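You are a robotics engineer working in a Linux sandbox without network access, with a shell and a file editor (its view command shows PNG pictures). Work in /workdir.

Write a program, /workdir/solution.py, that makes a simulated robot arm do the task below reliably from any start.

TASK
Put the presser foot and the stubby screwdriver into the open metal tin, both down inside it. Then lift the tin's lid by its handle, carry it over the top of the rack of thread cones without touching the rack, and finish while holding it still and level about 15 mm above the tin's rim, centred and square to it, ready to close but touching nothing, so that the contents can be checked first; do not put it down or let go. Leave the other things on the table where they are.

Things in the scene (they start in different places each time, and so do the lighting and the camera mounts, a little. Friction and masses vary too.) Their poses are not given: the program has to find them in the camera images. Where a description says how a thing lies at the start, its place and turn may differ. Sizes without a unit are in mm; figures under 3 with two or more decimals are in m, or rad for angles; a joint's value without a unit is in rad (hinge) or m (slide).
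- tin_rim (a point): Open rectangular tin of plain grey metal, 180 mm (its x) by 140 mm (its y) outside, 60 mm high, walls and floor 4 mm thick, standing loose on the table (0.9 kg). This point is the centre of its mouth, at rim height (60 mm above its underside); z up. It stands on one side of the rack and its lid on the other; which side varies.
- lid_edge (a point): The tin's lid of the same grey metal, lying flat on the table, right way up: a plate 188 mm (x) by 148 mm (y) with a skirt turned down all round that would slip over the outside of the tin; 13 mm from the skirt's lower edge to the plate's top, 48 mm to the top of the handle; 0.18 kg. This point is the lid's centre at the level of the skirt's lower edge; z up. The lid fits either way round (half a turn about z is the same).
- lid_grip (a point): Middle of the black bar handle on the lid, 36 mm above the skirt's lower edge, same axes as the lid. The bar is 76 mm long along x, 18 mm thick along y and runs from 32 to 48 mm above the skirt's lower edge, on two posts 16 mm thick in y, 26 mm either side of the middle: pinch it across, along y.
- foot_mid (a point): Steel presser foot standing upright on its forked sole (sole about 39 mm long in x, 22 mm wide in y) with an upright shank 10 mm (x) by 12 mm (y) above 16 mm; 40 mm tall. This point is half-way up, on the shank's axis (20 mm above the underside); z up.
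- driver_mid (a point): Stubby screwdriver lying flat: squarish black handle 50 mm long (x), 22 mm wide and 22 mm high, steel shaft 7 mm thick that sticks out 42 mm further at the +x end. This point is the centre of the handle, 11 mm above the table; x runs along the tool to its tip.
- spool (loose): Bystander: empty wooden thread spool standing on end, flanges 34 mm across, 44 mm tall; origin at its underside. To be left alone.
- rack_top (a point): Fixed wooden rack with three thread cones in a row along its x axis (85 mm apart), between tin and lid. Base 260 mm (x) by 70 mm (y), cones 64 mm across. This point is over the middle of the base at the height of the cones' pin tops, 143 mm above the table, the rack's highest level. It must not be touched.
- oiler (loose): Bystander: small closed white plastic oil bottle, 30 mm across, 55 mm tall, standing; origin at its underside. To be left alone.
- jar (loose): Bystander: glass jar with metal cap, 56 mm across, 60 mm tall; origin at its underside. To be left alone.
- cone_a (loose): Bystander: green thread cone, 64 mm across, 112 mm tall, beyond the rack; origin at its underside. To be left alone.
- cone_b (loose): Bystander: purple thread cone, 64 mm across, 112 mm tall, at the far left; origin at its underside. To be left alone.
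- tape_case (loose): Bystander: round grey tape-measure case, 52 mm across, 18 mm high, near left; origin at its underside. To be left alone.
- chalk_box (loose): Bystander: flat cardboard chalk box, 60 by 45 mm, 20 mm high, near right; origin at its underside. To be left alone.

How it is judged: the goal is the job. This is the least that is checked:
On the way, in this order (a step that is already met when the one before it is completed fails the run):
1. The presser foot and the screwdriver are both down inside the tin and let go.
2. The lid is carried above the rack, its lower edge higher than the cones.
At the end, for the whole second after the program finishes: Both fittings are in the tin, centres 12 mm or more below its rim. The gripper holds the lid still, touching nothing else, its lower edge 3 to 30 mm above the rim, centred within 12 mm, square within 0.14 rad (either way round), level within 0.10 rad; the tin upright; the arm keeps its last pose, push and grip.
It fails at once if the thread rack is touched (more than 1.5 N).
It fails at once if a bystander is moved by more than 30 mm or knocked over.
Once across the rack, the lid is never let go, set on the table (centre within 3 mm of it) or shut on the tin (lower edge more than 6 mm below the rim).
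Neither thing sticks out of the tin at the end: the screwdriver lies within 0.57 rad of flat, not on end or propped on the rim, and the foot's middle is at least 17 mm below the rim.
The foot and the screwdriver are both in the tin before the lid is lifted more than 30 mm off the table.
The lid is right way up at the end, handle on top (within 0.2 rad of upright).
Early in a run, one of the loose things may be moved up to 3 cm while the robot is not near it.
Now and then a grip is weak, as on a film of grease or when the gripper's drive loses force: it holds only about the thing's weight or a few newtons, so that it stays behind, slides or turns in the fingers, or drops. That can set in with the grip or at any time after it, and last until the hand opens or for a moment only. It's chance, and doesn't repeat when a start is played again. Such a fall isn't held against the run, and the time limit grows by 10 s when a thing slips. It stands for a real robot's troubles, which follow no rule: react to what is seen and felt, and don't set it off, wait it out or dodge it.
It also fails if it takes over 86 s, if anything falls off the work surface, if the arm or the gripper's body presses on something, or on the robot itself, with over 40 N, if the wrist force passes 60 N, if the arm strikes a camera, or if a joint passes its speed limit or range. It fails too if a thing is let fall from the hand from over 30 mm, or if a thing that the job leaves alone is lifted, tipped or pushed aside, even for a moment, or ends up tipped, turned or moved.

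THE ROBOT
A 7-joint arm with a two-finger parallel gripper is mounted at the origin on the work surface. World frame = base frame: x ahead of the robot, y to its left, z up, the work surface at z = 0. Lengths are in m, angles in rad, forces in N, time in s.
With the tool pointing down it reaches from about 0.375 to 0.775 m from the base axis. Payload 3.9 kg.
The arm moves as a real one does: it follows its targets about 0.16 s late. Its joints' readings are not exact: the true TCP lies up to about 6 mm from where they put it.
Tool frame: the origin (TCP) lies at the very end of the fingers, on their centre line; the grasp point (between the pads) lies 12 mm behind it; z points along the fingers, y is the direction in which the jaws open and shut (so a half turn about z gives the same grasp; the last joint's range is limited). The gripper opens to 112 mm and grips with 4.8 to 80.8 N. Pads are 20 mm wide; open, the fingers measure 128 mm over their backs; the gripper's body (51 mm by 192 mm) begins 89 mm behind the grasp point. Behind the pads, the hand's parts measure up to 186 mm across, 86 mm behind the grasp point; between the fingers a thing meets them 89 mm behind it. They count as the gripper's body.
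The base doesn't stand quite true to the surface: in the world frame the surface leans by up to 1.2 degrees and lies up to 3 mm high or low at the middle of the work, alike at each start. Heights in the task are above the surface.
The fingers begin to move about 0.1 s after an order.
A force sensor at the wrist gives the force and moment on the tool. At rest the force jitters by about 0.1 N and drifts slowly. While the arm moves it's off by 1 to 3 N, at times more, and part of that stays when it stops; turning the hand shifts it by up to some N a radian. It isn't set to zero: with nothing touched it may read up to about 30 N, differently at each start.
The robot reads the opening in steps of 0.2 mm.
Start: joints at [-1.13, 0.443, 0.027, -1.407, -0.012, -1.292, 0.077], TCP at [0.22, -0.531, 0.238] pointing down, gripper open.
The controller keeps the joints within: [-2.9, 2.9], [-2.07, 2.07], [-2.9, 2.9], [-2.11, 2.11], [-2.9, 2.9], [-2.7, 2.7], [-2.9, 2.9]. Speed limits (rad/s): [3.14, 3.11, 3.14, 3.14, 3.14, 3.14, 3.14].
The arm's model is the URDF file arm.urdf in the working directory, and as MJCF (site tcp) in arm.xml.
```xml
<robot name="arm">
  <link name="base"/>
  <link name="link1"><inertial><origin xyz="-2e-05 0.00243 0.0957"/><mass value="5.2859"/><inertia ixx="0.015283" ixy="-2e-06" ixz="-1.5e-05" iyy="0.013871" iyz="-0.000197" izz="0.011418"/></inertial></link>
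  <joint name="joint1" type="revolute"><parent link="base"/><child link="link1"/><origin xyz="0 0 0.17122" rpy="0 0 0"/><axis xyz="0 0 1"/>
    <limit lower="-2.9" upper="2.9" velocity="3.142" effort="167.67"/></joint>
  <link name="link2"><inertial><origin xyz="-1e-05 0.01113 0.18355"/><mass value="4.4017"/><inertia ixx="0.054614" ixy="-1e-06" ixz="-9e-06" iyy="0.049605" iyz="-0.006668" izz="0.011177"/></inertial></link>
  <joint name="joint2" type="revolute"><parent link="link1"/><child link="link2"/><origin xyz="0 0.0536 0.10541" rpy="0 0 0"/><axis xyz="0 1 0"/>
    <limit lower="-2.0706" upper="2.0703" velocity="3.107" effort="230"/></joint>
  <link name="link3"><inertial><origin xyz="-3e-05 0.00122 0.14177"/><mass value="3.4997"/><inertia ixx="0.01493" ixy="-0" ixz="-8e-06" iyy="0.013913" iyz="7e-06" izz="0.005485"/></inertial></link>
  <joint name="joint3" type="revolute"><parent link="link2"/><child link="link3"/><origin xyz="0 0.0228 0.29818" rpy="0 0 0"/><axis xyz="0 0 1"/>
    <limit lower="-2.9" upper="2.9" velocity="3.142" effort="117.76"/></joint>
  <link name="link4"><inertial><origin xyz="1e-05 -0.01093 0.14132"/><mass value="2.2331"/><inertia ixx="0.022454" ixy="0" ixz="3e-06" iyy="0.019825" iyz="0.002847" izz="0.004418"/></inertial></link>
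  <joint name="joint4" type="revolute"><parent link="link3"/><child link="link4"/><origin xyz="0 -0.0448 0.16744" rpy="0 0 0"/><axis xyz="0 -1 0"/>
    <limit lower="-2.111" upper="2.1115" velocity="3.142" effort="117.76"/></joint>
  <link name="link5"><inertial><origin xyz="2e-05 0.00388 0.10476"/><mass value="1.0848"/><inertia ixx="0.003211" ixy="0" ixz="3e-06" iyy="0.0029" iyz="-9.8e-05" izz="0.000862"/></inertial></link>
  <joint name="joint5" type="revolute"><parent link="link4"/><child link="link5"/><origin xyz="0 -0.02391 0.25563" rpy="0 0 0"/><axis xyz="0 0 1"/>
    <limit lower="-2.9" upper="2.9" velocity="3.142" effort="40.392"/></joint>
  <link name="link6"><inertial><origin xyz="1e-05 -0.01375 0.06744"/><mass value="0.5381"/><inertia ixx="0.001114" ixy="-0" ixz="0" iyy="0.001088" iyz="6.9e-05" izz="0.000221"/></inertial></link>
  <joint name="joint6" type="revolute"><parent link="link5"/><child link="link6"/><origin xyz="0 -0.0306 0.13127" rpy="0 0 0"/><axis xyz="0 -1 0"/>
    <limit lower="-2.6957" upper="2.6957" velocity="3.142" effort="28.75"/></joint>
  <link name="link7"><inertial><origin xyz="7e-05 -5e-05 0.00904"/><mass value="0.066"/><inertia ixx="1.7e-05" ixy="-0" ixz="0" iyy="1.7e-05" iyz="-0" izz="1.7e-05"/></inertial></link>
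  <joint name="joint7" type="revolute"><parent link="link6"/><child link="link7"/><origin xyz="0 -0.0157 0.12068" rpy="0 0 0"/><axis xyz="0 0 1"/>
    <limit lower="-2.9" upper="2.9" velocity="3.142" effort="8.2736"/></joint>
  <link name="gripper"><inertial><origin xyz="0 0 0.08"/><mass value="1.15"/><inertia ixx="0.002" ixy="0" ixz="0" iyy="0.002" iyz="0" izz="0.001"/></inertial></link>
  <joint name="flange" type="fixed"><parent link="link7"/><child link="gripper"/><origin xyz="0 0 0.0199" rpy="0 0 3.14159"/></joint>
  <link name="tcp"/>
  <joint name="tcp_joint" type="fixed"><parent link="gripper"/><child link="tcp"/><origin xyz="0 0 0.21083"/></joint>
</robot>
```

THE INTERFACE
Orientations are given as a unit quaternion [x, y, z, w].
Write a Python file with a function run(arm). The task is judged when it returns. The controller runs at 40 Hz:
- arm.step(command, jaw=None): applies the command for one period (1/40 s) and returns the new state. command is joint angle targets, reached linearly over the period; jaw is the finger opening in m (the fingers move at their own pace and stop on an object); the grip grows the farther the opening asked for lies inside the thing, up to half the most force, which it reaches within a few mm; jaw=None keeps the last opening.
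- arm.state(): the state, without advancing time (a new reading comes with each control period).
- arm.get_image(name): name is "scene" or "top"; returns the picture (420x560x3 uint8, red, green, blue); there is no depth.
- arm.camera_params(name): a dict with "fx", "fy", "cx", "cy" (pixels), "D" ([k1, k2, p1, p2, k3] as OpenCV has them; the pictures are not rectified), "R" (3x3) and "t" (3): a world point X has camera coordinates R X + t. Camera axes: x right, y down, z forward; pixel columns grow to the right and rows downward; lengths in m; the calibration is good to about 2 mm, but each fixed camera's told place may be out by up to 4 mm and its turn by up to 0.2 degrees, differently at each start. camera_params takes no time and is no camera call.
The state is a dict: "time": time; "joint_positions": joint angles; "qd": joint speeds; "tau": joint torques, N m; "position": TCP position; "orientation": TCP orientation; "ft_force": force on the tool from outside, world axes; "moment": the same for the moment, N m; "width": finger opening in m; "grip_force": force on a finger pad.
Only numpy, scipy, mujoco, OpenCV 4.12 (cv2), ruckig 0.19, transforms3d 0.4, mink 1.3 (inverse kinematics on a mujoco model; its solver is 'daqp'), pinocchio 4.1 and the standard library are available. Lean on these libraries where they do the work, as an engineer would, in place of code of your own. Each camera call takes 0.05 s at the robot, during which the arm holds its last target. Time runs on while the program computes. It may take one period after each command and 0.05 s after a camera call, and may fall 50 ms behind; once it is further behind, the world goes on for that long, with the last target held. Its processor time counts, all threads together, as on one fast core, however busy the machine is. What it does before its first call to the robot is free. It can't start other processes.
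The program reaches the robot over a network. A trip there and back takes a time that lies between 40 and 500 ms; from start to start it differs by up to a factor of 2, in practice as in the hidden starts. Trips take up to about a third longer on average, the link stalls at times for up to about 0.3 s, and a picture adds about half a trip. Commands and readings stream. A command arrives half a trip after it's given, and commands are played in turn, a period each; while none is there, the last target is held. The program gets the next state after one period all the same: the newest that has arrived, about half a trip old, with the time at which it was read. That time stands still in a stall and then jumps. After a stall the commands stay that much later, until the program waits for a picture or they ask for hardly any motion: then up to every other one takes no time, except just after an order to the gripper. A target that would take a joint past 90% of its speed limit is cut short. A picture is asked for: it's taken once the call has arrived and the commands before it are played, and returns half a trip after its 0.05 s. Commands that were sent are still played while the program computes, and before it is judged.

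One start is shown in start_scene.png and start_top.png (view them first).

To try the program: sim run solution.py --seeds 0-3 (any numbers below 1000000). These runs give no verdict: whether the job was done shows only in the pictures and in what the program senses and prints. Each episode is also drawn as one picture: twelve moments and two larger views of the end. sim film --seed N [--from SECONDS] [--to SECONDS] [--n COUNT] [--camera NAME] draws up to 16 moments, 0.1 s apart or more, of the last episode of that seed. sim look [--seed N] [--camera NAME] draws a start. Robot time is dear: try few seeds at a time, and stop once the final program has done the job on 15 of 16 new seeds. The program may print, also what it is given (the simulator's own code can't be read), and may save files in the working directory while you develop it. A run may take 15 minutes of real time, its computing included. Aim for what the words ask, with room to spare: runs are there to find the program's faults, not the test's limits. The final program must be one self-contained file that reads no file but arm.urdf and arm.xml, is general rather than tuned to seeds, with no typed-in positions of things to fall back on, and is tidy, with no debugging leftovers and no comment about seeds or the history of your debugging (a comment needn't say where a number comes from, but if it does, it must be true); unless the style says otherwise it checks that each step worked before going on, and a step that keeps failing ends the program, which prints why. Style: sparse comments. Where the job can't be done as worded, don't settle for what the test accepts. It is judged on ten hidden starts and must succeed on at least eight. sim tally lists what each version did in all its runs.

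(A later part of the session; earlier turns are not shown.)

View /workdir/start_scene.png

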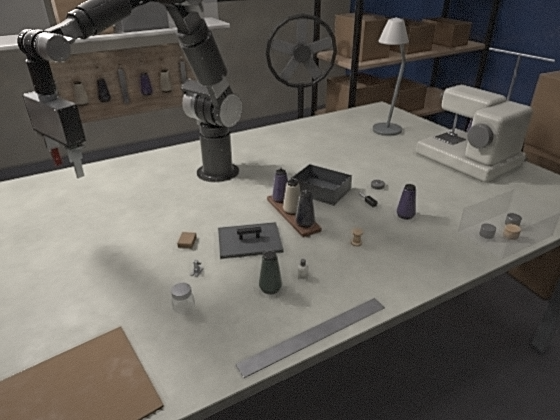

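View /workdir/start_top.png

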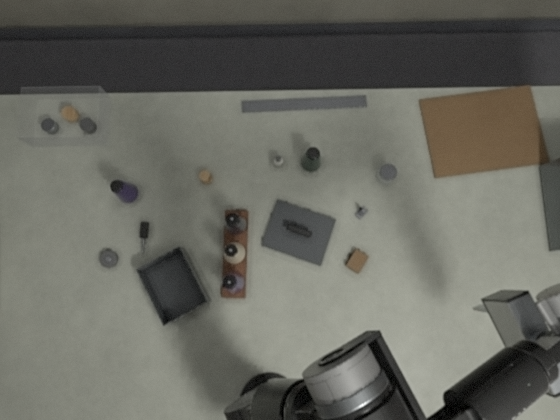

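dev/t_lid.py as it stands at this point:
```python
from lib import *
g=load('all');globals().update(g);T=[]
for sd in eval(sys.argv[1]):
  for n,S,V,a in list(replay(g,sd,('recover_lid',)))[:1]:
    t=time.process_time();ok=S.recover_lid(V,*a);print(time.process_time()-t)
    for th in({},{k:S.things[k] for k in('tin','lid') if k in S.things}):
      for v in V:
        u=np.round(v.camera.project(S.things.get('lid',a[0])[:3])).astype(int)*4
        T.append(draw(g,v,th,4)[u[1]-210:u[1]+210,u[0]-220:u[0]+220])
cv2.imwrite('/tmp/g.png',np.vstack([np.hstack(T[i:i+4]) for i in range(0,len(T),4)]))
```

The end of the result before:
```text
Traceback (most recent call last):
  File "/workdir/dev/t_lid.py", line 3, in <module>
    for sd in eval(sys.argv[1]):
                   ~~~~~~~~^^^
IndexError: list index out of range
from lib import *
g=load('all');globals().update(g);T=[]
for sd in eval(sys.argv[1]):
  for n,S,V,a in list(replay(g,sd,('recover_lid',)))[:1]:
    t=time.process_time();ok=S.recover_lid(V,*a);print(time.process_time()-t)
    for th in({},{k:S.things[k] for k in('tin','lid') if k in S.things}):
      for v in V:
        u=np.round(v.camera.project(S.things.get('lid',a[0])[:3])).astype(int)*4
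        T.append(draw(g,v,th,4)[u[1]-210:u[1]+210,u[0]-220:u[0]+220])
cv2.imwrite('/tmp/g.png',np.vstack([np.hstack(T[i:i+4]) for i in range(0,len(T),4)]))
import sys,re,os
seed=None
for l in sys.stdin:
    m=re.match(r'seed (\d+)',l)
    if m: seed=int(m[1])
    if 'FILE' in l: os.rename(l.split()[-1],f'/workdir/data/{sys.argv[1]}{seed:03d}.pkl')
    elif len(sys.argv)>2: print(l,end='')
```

```bash
cd /workdir/dev && python t_lid.py "[4,9,24]" | cut -c1-200; cd .. && sim run solution.py --seeds 100-103
```

```text
  recover lid [(0.97, [0.516, -0.169, 0.055, 0.021, -0.003, 0.004]), (-0.31, [0.552, 0.059, 0.0, 2.879, -0.0, 0.0]), (0.97, [0.516, -0.169, 0.055, 0.022, -0.003, 0.004])]
0.560991939
  recover lid [(0.32, [0.482, 0.253, 0.056, 0.725, -0.002, -0.001]), (-0.07, [0.608, -0.048, 0.0, 3.058, -0.0, 0.0]), (0.85, [0.51, 0.251, 0.056, -0.853, 0.003, 0.004])]
0.38352956900000024
  recover lid [(1.2, [0.517, 0.117, 0.0, 2.032, -0.0, 0.0]), (0.46, [0.442, -0.194, 0.057, 1.481, 0.002, -0.007]), (-0.1, [0.451, -0.189, 0.03, 1.518, 0.477, 0.142]), (1.2, [0.517, 0.117, 0.0, -1.109,
0.648758902
seed 100: ran (61.39 s, 3.65 s of it while the program computed)
  peaks (forces smoothed over 0.04 s; joint_speed as a share of its limit): {'wrist_N': 3.47, 'joint_speed': 0.52}
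  printed:
      0.3 s  found everything
    the driver has moved by 19 mm
     14.3 s  closed on the driver: 22.5 mm, 39 N
     26.2 s  the driver is in the tin
     32.6 s  closed on the foot: 9.8 mm, 40 N
     44.6 s  the foot is in the tin
     50.1 s  closed on the lid: 17.6 mm, 40 N
     53.8 s  the lid is over the rack
     60.0 s  holding the lid 14 mm above the rim, 1 mm off centre
seed 101: ran (60.77 s, 3.03 s of it while the program computed)
  peaks (forces smoothed over 0.04 s; joint_speed as a share of its limit): {'wrist_N': 3.9, 'joint_speed': 0.62}
  printed:
      0.4 s  found everything
    the tin has moved by 28 mm
     11.9 s  closed on the driver: 21.9 mm, 40 N
     25.9 s  the driver is in the tin
     32.6 s  closed on the foot: 9.8 mm, 40 N
     42.7 s  the foot is in the tin
     49.0 s  closed on the lid: 17.6 mm, 40 N
     52.8 s  the lid is over the rack
     59.4 s  holding the lid 15 mm above the rim, 1 mm off centre
seed 102: ran (66.36 s, 3.32 s of it while the program computed)
  peaks (forces smoothed over 0.04 s; joint_speed as a share of its limit): {'wrist_N': 3.61, 'joint_speed': 0.43}
  printed:
      0.3 s  found everything
    the foot has moved by 22 mm
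      8.4 s  closed on the driver: 21.9 mm, 40 N
     19.8 s  the driver is in the tin
     26.0 s  closed on the foot: 9.8 mm, 40 N
     37.9 s  the foot is in the tin
     43.9 s  closed on the lid: 17.6 mm, 40 N
     45.1 s  the lid slipped out
     46.0 s  the lid is not in hand
     55.0 s  closed on the lid: 17.6 mm, 40 N
     58.5 s  the lid is over the rack
     65.0 s  holding the lid 15 mm above the rim, 0 mm off centre
seed 103: ran (65.48 s, 3.91 s of it while the program computed)
  peaks (forces smoothed over 0.04 s; joint_speed as a share of its limit): {'wrist_N': 2.6, 'joint_speed': 0.55}
  printed:
      0.4 s  found everything
    the lid has moved by 27 mm
     12.7 s  closed on the driver: 21.9 mm, 40 N
     25.7 s  the driver is in the tin
     35.8 s  closed on the foot: 12.7 mm, 40 N
     47.3 s  the foot is in the tin
     53.5 s  closed on the lid: 17.6 mm, 40 N
     57.5 s  the lid is over the rack
     64.1 s  holding the lid 15 mm above the rim, 1 mm off centre
seed 100 drawn, picture: /workdir/pics/film_95_100.png
seed 101 drawn, picture: /workdir/pics/film_95_101.png
seed 102 drawn, picture: /workdir/pics/film_95_102.png
seed 103 drawn, picture: /workdir/pics/film_95_103.png
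4 run
```

View /workdir/pics/film_95_100.png

View /workdir/pics/film_95_101.png

View /workdir/pics/film_95_102.png

View /workdir/pics/film_95_103.png

```bash
cd /workdir; sim tally | tail -3
```

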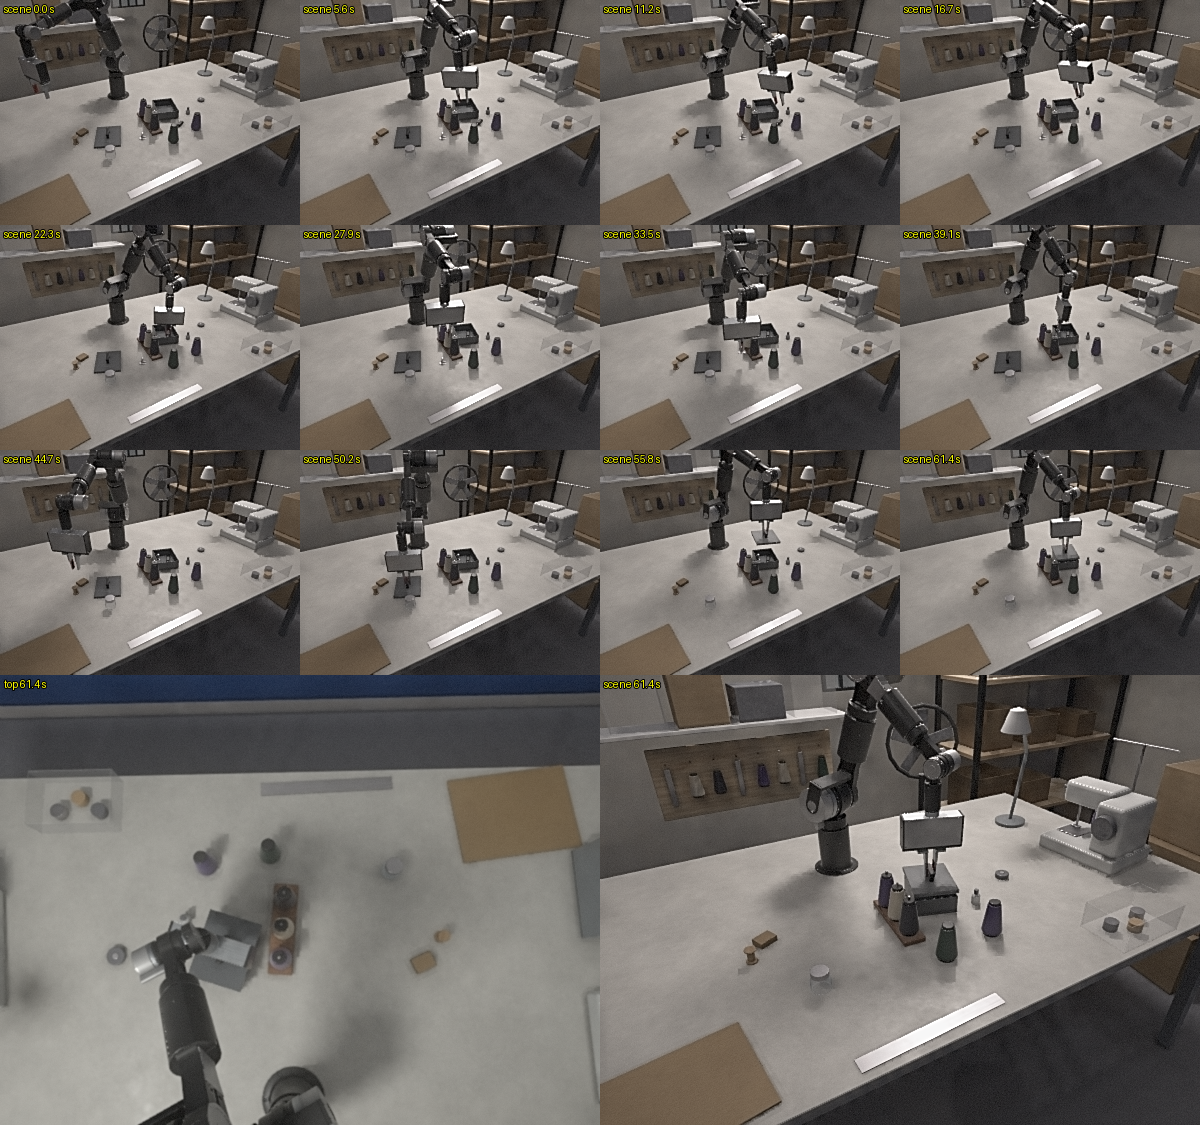

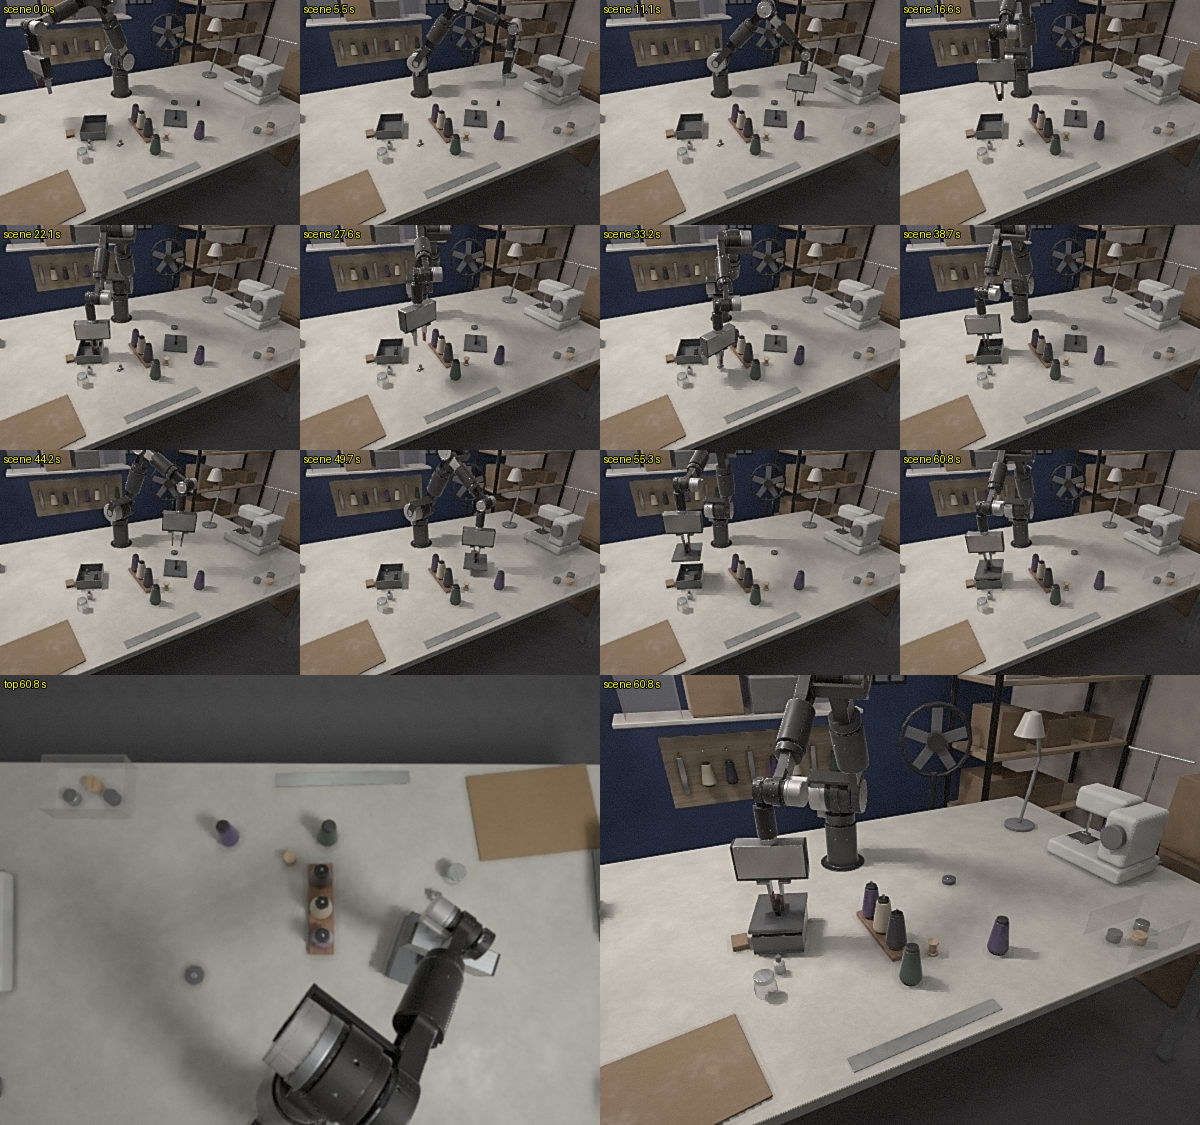

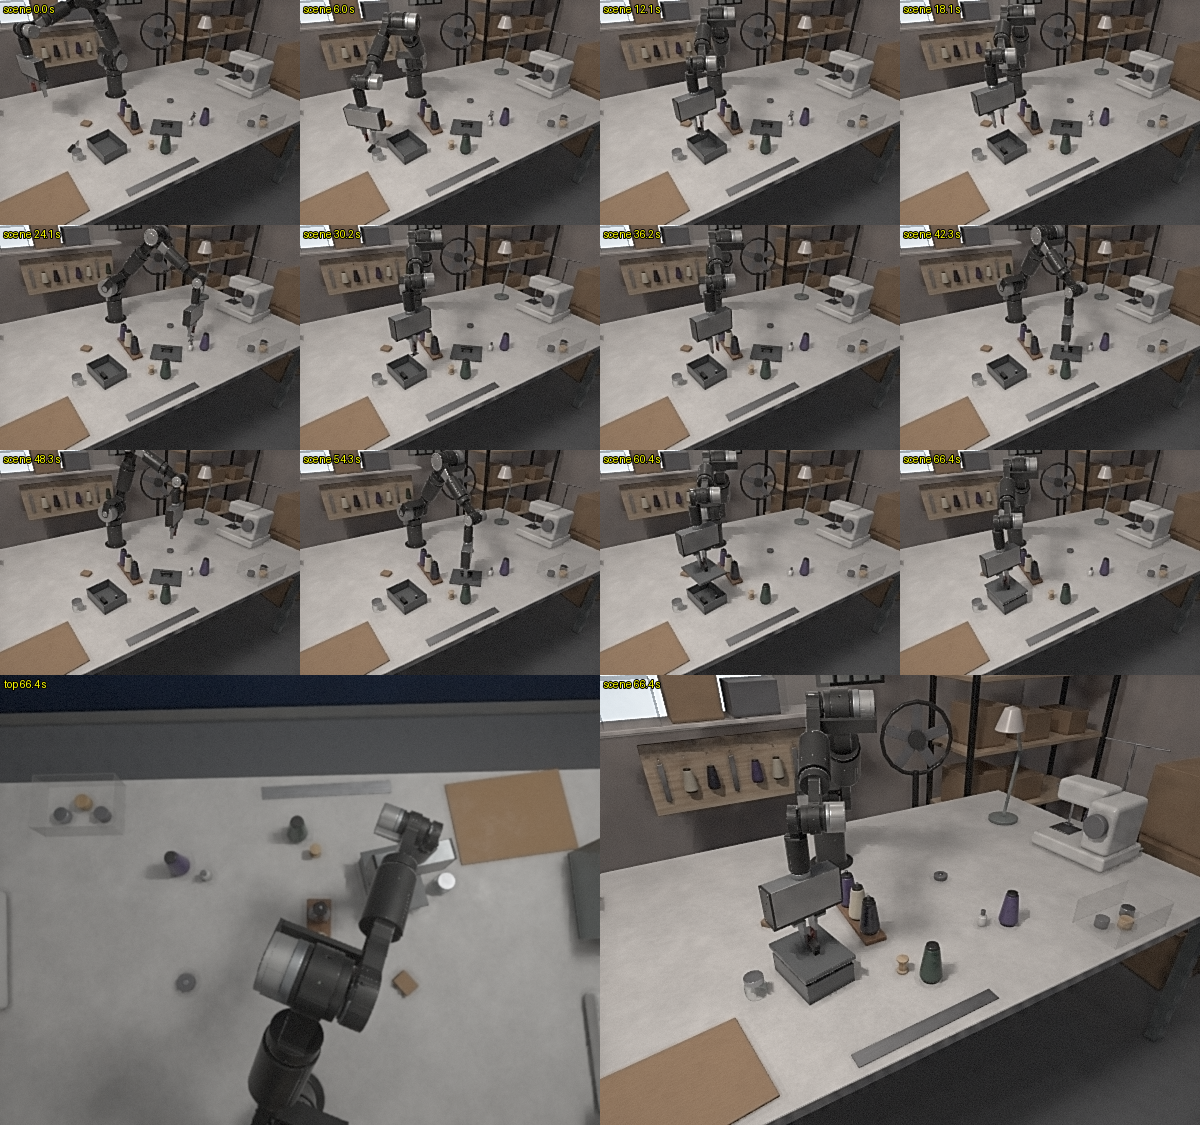

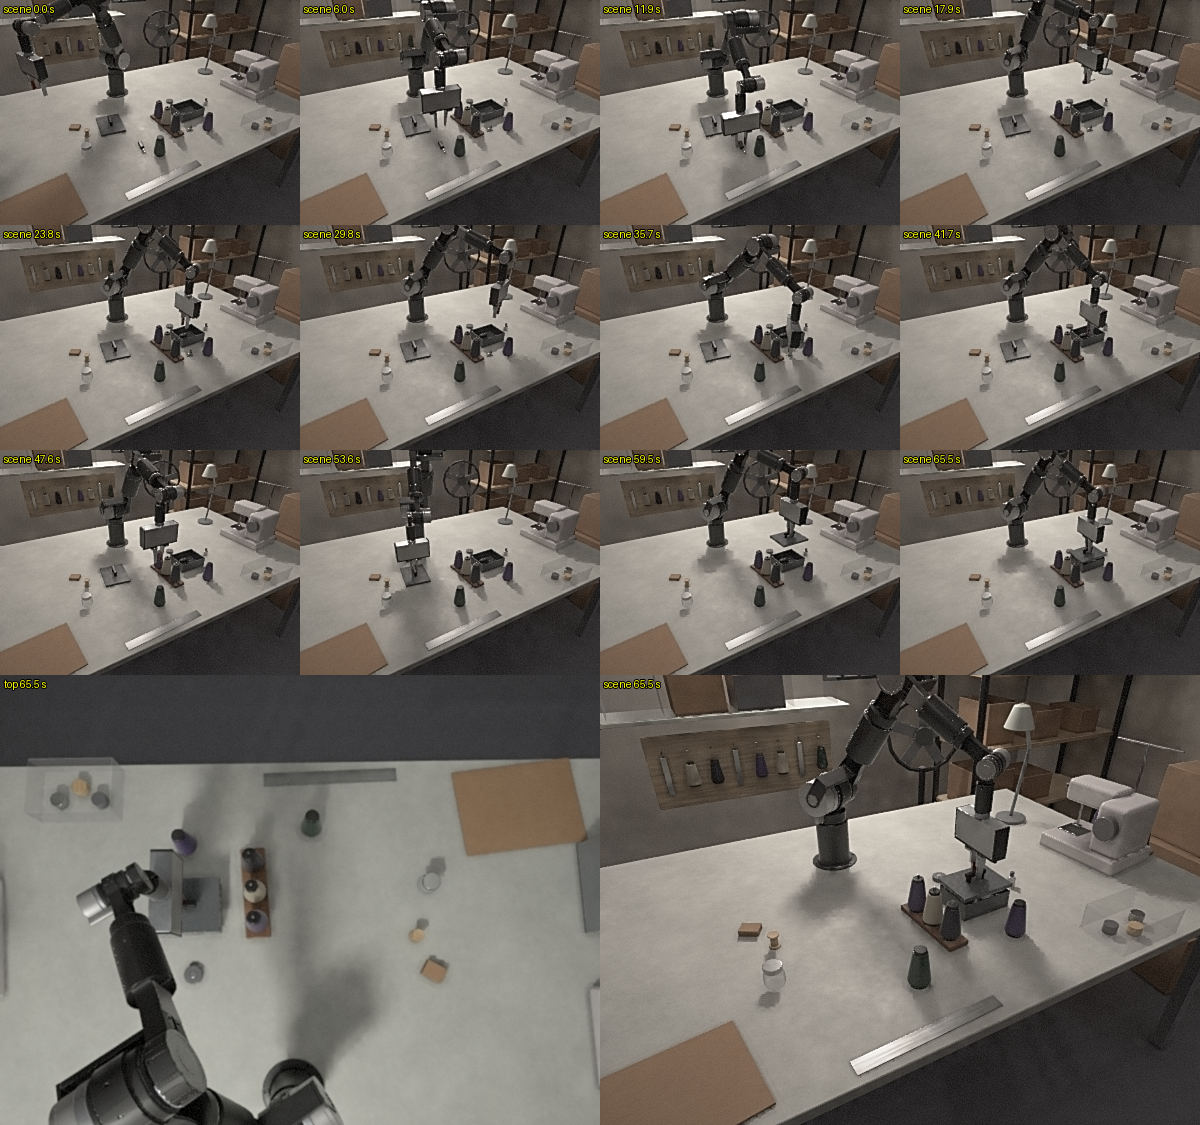

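```text
version 12, inj_driver.py: 1 runs, on seeds 20; peak wrist force 3 N, highest fall 96 mm, largest shift of a thing to be left alone 7 mm
version 13, inj_foot.py: 3 runs, on seeds 8,12,33; peak wrist force 39 N, highest fall 143 mm, largest shift of a thing to be left alone 3 mm
version 14, solution.py as it stands: 4 runs, on seeds 100-103; peak wrist force 4 N, highest fall 0 mm, largest shift of a thing to be left alone 0 mm
```

```bash
cd /workdir; sim run solution.py --seeds 104-107; sim tally | tail -1
```

```text
seed 104: ran (62.47 s, 2.61 s of it while the program computed)
  peaks (forces smoothed over 0.04 s; joint_speed as a share of its limit): {'wrist_N': 3.24, 'joint_speed': 0.58}
  printed:
      0.4 s  found everything
    the driver has moved by 22 mm
     13.2 s  closed on the driver: 21.9 mm, 40 N
     26.1 s  the driver is in the tin
     32.1 s  closed on the foot: 9.8 mm, 40 N
     44.5 s  the foot is in the tin
     50.4 s  closed on the lid: 17.6 mm, 40 N
     54.1 s  the lid is over the rack
     61.1 s  holding the lid 15 mm above the rim, 0 mm off centre
seed 105: ran (67.28 s, 3.67 s of it while the program computed)
  peaks (forces smoothed over 0.04 s; joint_speed as a share of its limit): {'wrist_N': 3.76, 'joint_speed': 0.61}
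  printed:
      0.4 s  found everything
    the driver has moved by 17 mm
      9.8 s  closed on the driver: 21.9 mm, 40 N
     10.8 s  the driver slipped out
     21.2 s  closed on the driver: 21.9 mm, 40 N
     33.0 s  the driver is in the tin
     39.1 s  closed on the foot: 9.8 mm, 40 N
     49.1 s  the foot is in the tin
     55.5 s  closed on the lid: 17.6 mm, 40 N
     59.2 s  the lid is over the rack
     65.9 s  holding the lid 15 mm above the rim, 0 mm off centre
seed 106: ran (64.06 s, 2.67 s of it while the program computed)
  peaks (forces smoothed over 0.04 s; joint_speed as a share of its limit): {'wrist_N': 3.97, 'joint_speed': 0.63}
  printed:
      0.4 s  found everything
    the driver has moved by 26 mm
     14.1 s  closed on the driver: 21.9 mm, 40 N
     26.2 s  the driver is in the tin
     33.2 s  closed on the foot: 9.8 mm, 40 N
     45.2 s  the foot is in the tin
     51.2 s  closed on the lid: 17.6 mm, 40 N
     55.0 s  the lid is over the rack
     62.7 s  holding the lid 14 mm above the rim, 0 mm off centre
seed 107: ran (12.41 s, 1.49 s of it while the program computed)
  peaks (forces smoothed over 0.04 s; joint_speed as a share of its limit): {'wrist_N': 1.99, 'joint_speed': 0.72}
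  printed:
      0.3 s  found everything
    the foot has moved by 22 mm
      9.8 s  closed on the driver: 21.9 mm, 40 N
    stopped: no room or reach to put down the driver
seed 104 drawn, picture: /workdir/pics/film_99_104.png
seed 105 drawn, picture: /workdir/pics/film_99_105.png
seed 106 drawn, picture: /workdir/pics/film_99_106.png
seed 107 drawn, picture: /workdir/pics/film_99_107.png
4 run
version 14, solution.py as it stands: 8 runs, on seeds 100-107; peak wrist force 4 N, highest fall 1 mm, largest shift of a thing to be left alone 0 mm
```

View /workdir/pics/film_99_107.png

```bash
cd /workdir; python -c "
import cv2,numpy as np
cv2.imwrite('/tmp/g.png',np.vstack([cv2.imread(f'pics/film_99_{s}.png')[450:] for s in (104,105,106)]))"; cat dev/t_plan.py; cat cap.py
```

View /tmp/g.png

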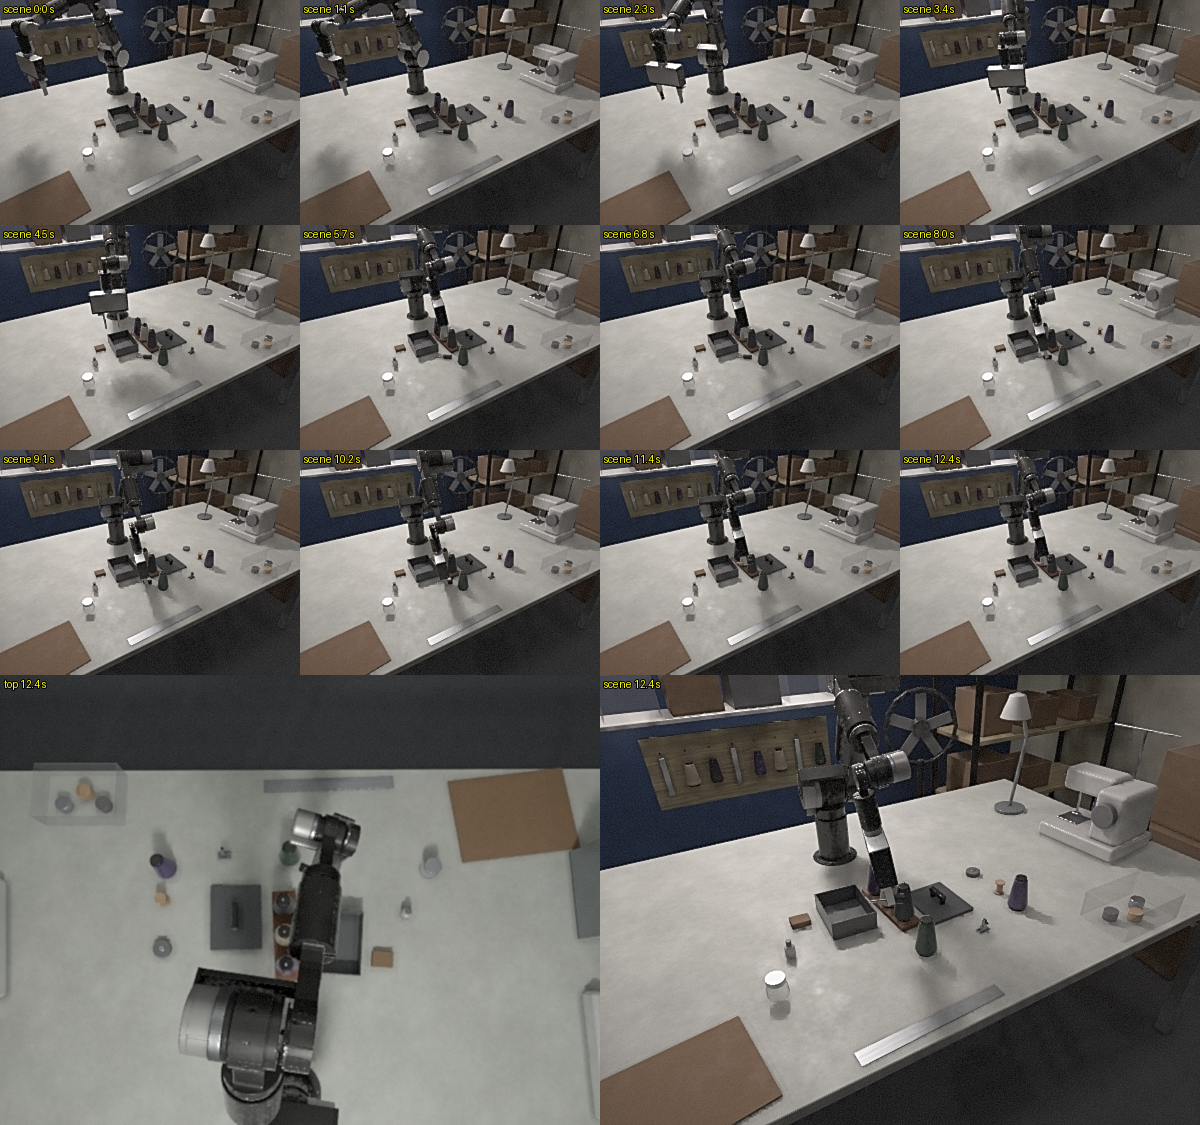

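```text
from lib import *
g=load('all');globals().update(g)
res={**pickle.load(open('/tmp/res0.pkl','rb')),**pickle.load(open('/tmp/res32.pkl','rb'))}
import io,contextlib,re
for s,(th,_) in res.items():
    o=io.StringIO();t=time.process_time()
    with contextlib.redirect_stdout(o):
      try:
        for n in('driver','foot'):
            G=plan_grasp(th,n);ih=pose(0,0,-.005 if n=='driver' else -.018);th.pop(n);r=plan_release(th,n,ih,.022);th[n]=at_height(r.pose*pose(1,1,0,1),.004)
        plan_grasp(th,'lid')
      except Failure as e:print('FAIL',e)
    print(s,round(time.process_time()-t,2),' | '.join(re.sub(r'\[ *\S+ +\S+ +(\S+) +\S+',r'[\1',l[7:].replace(' the','')) for l in o.getvalue().splitlines() if 'gap 0.018 pen 0.0000' not in l))
import numpy as np, pickle, os
def run(arm):
    d={'cam':{n:arm.camera_params(n) for n in('scene','top')},'img':{'scene':[],'top':[]}}
    for i in range(1):
        for n in('scene','top'):
            d['img'][n].append(arm.get_image(n))
    f='/workdir/data/tmp_%d.pkl'%int(np.sum(d['img']['top'][0]))
    pickle.dump(d,open(f,'wb')); print('FILE',f)
```

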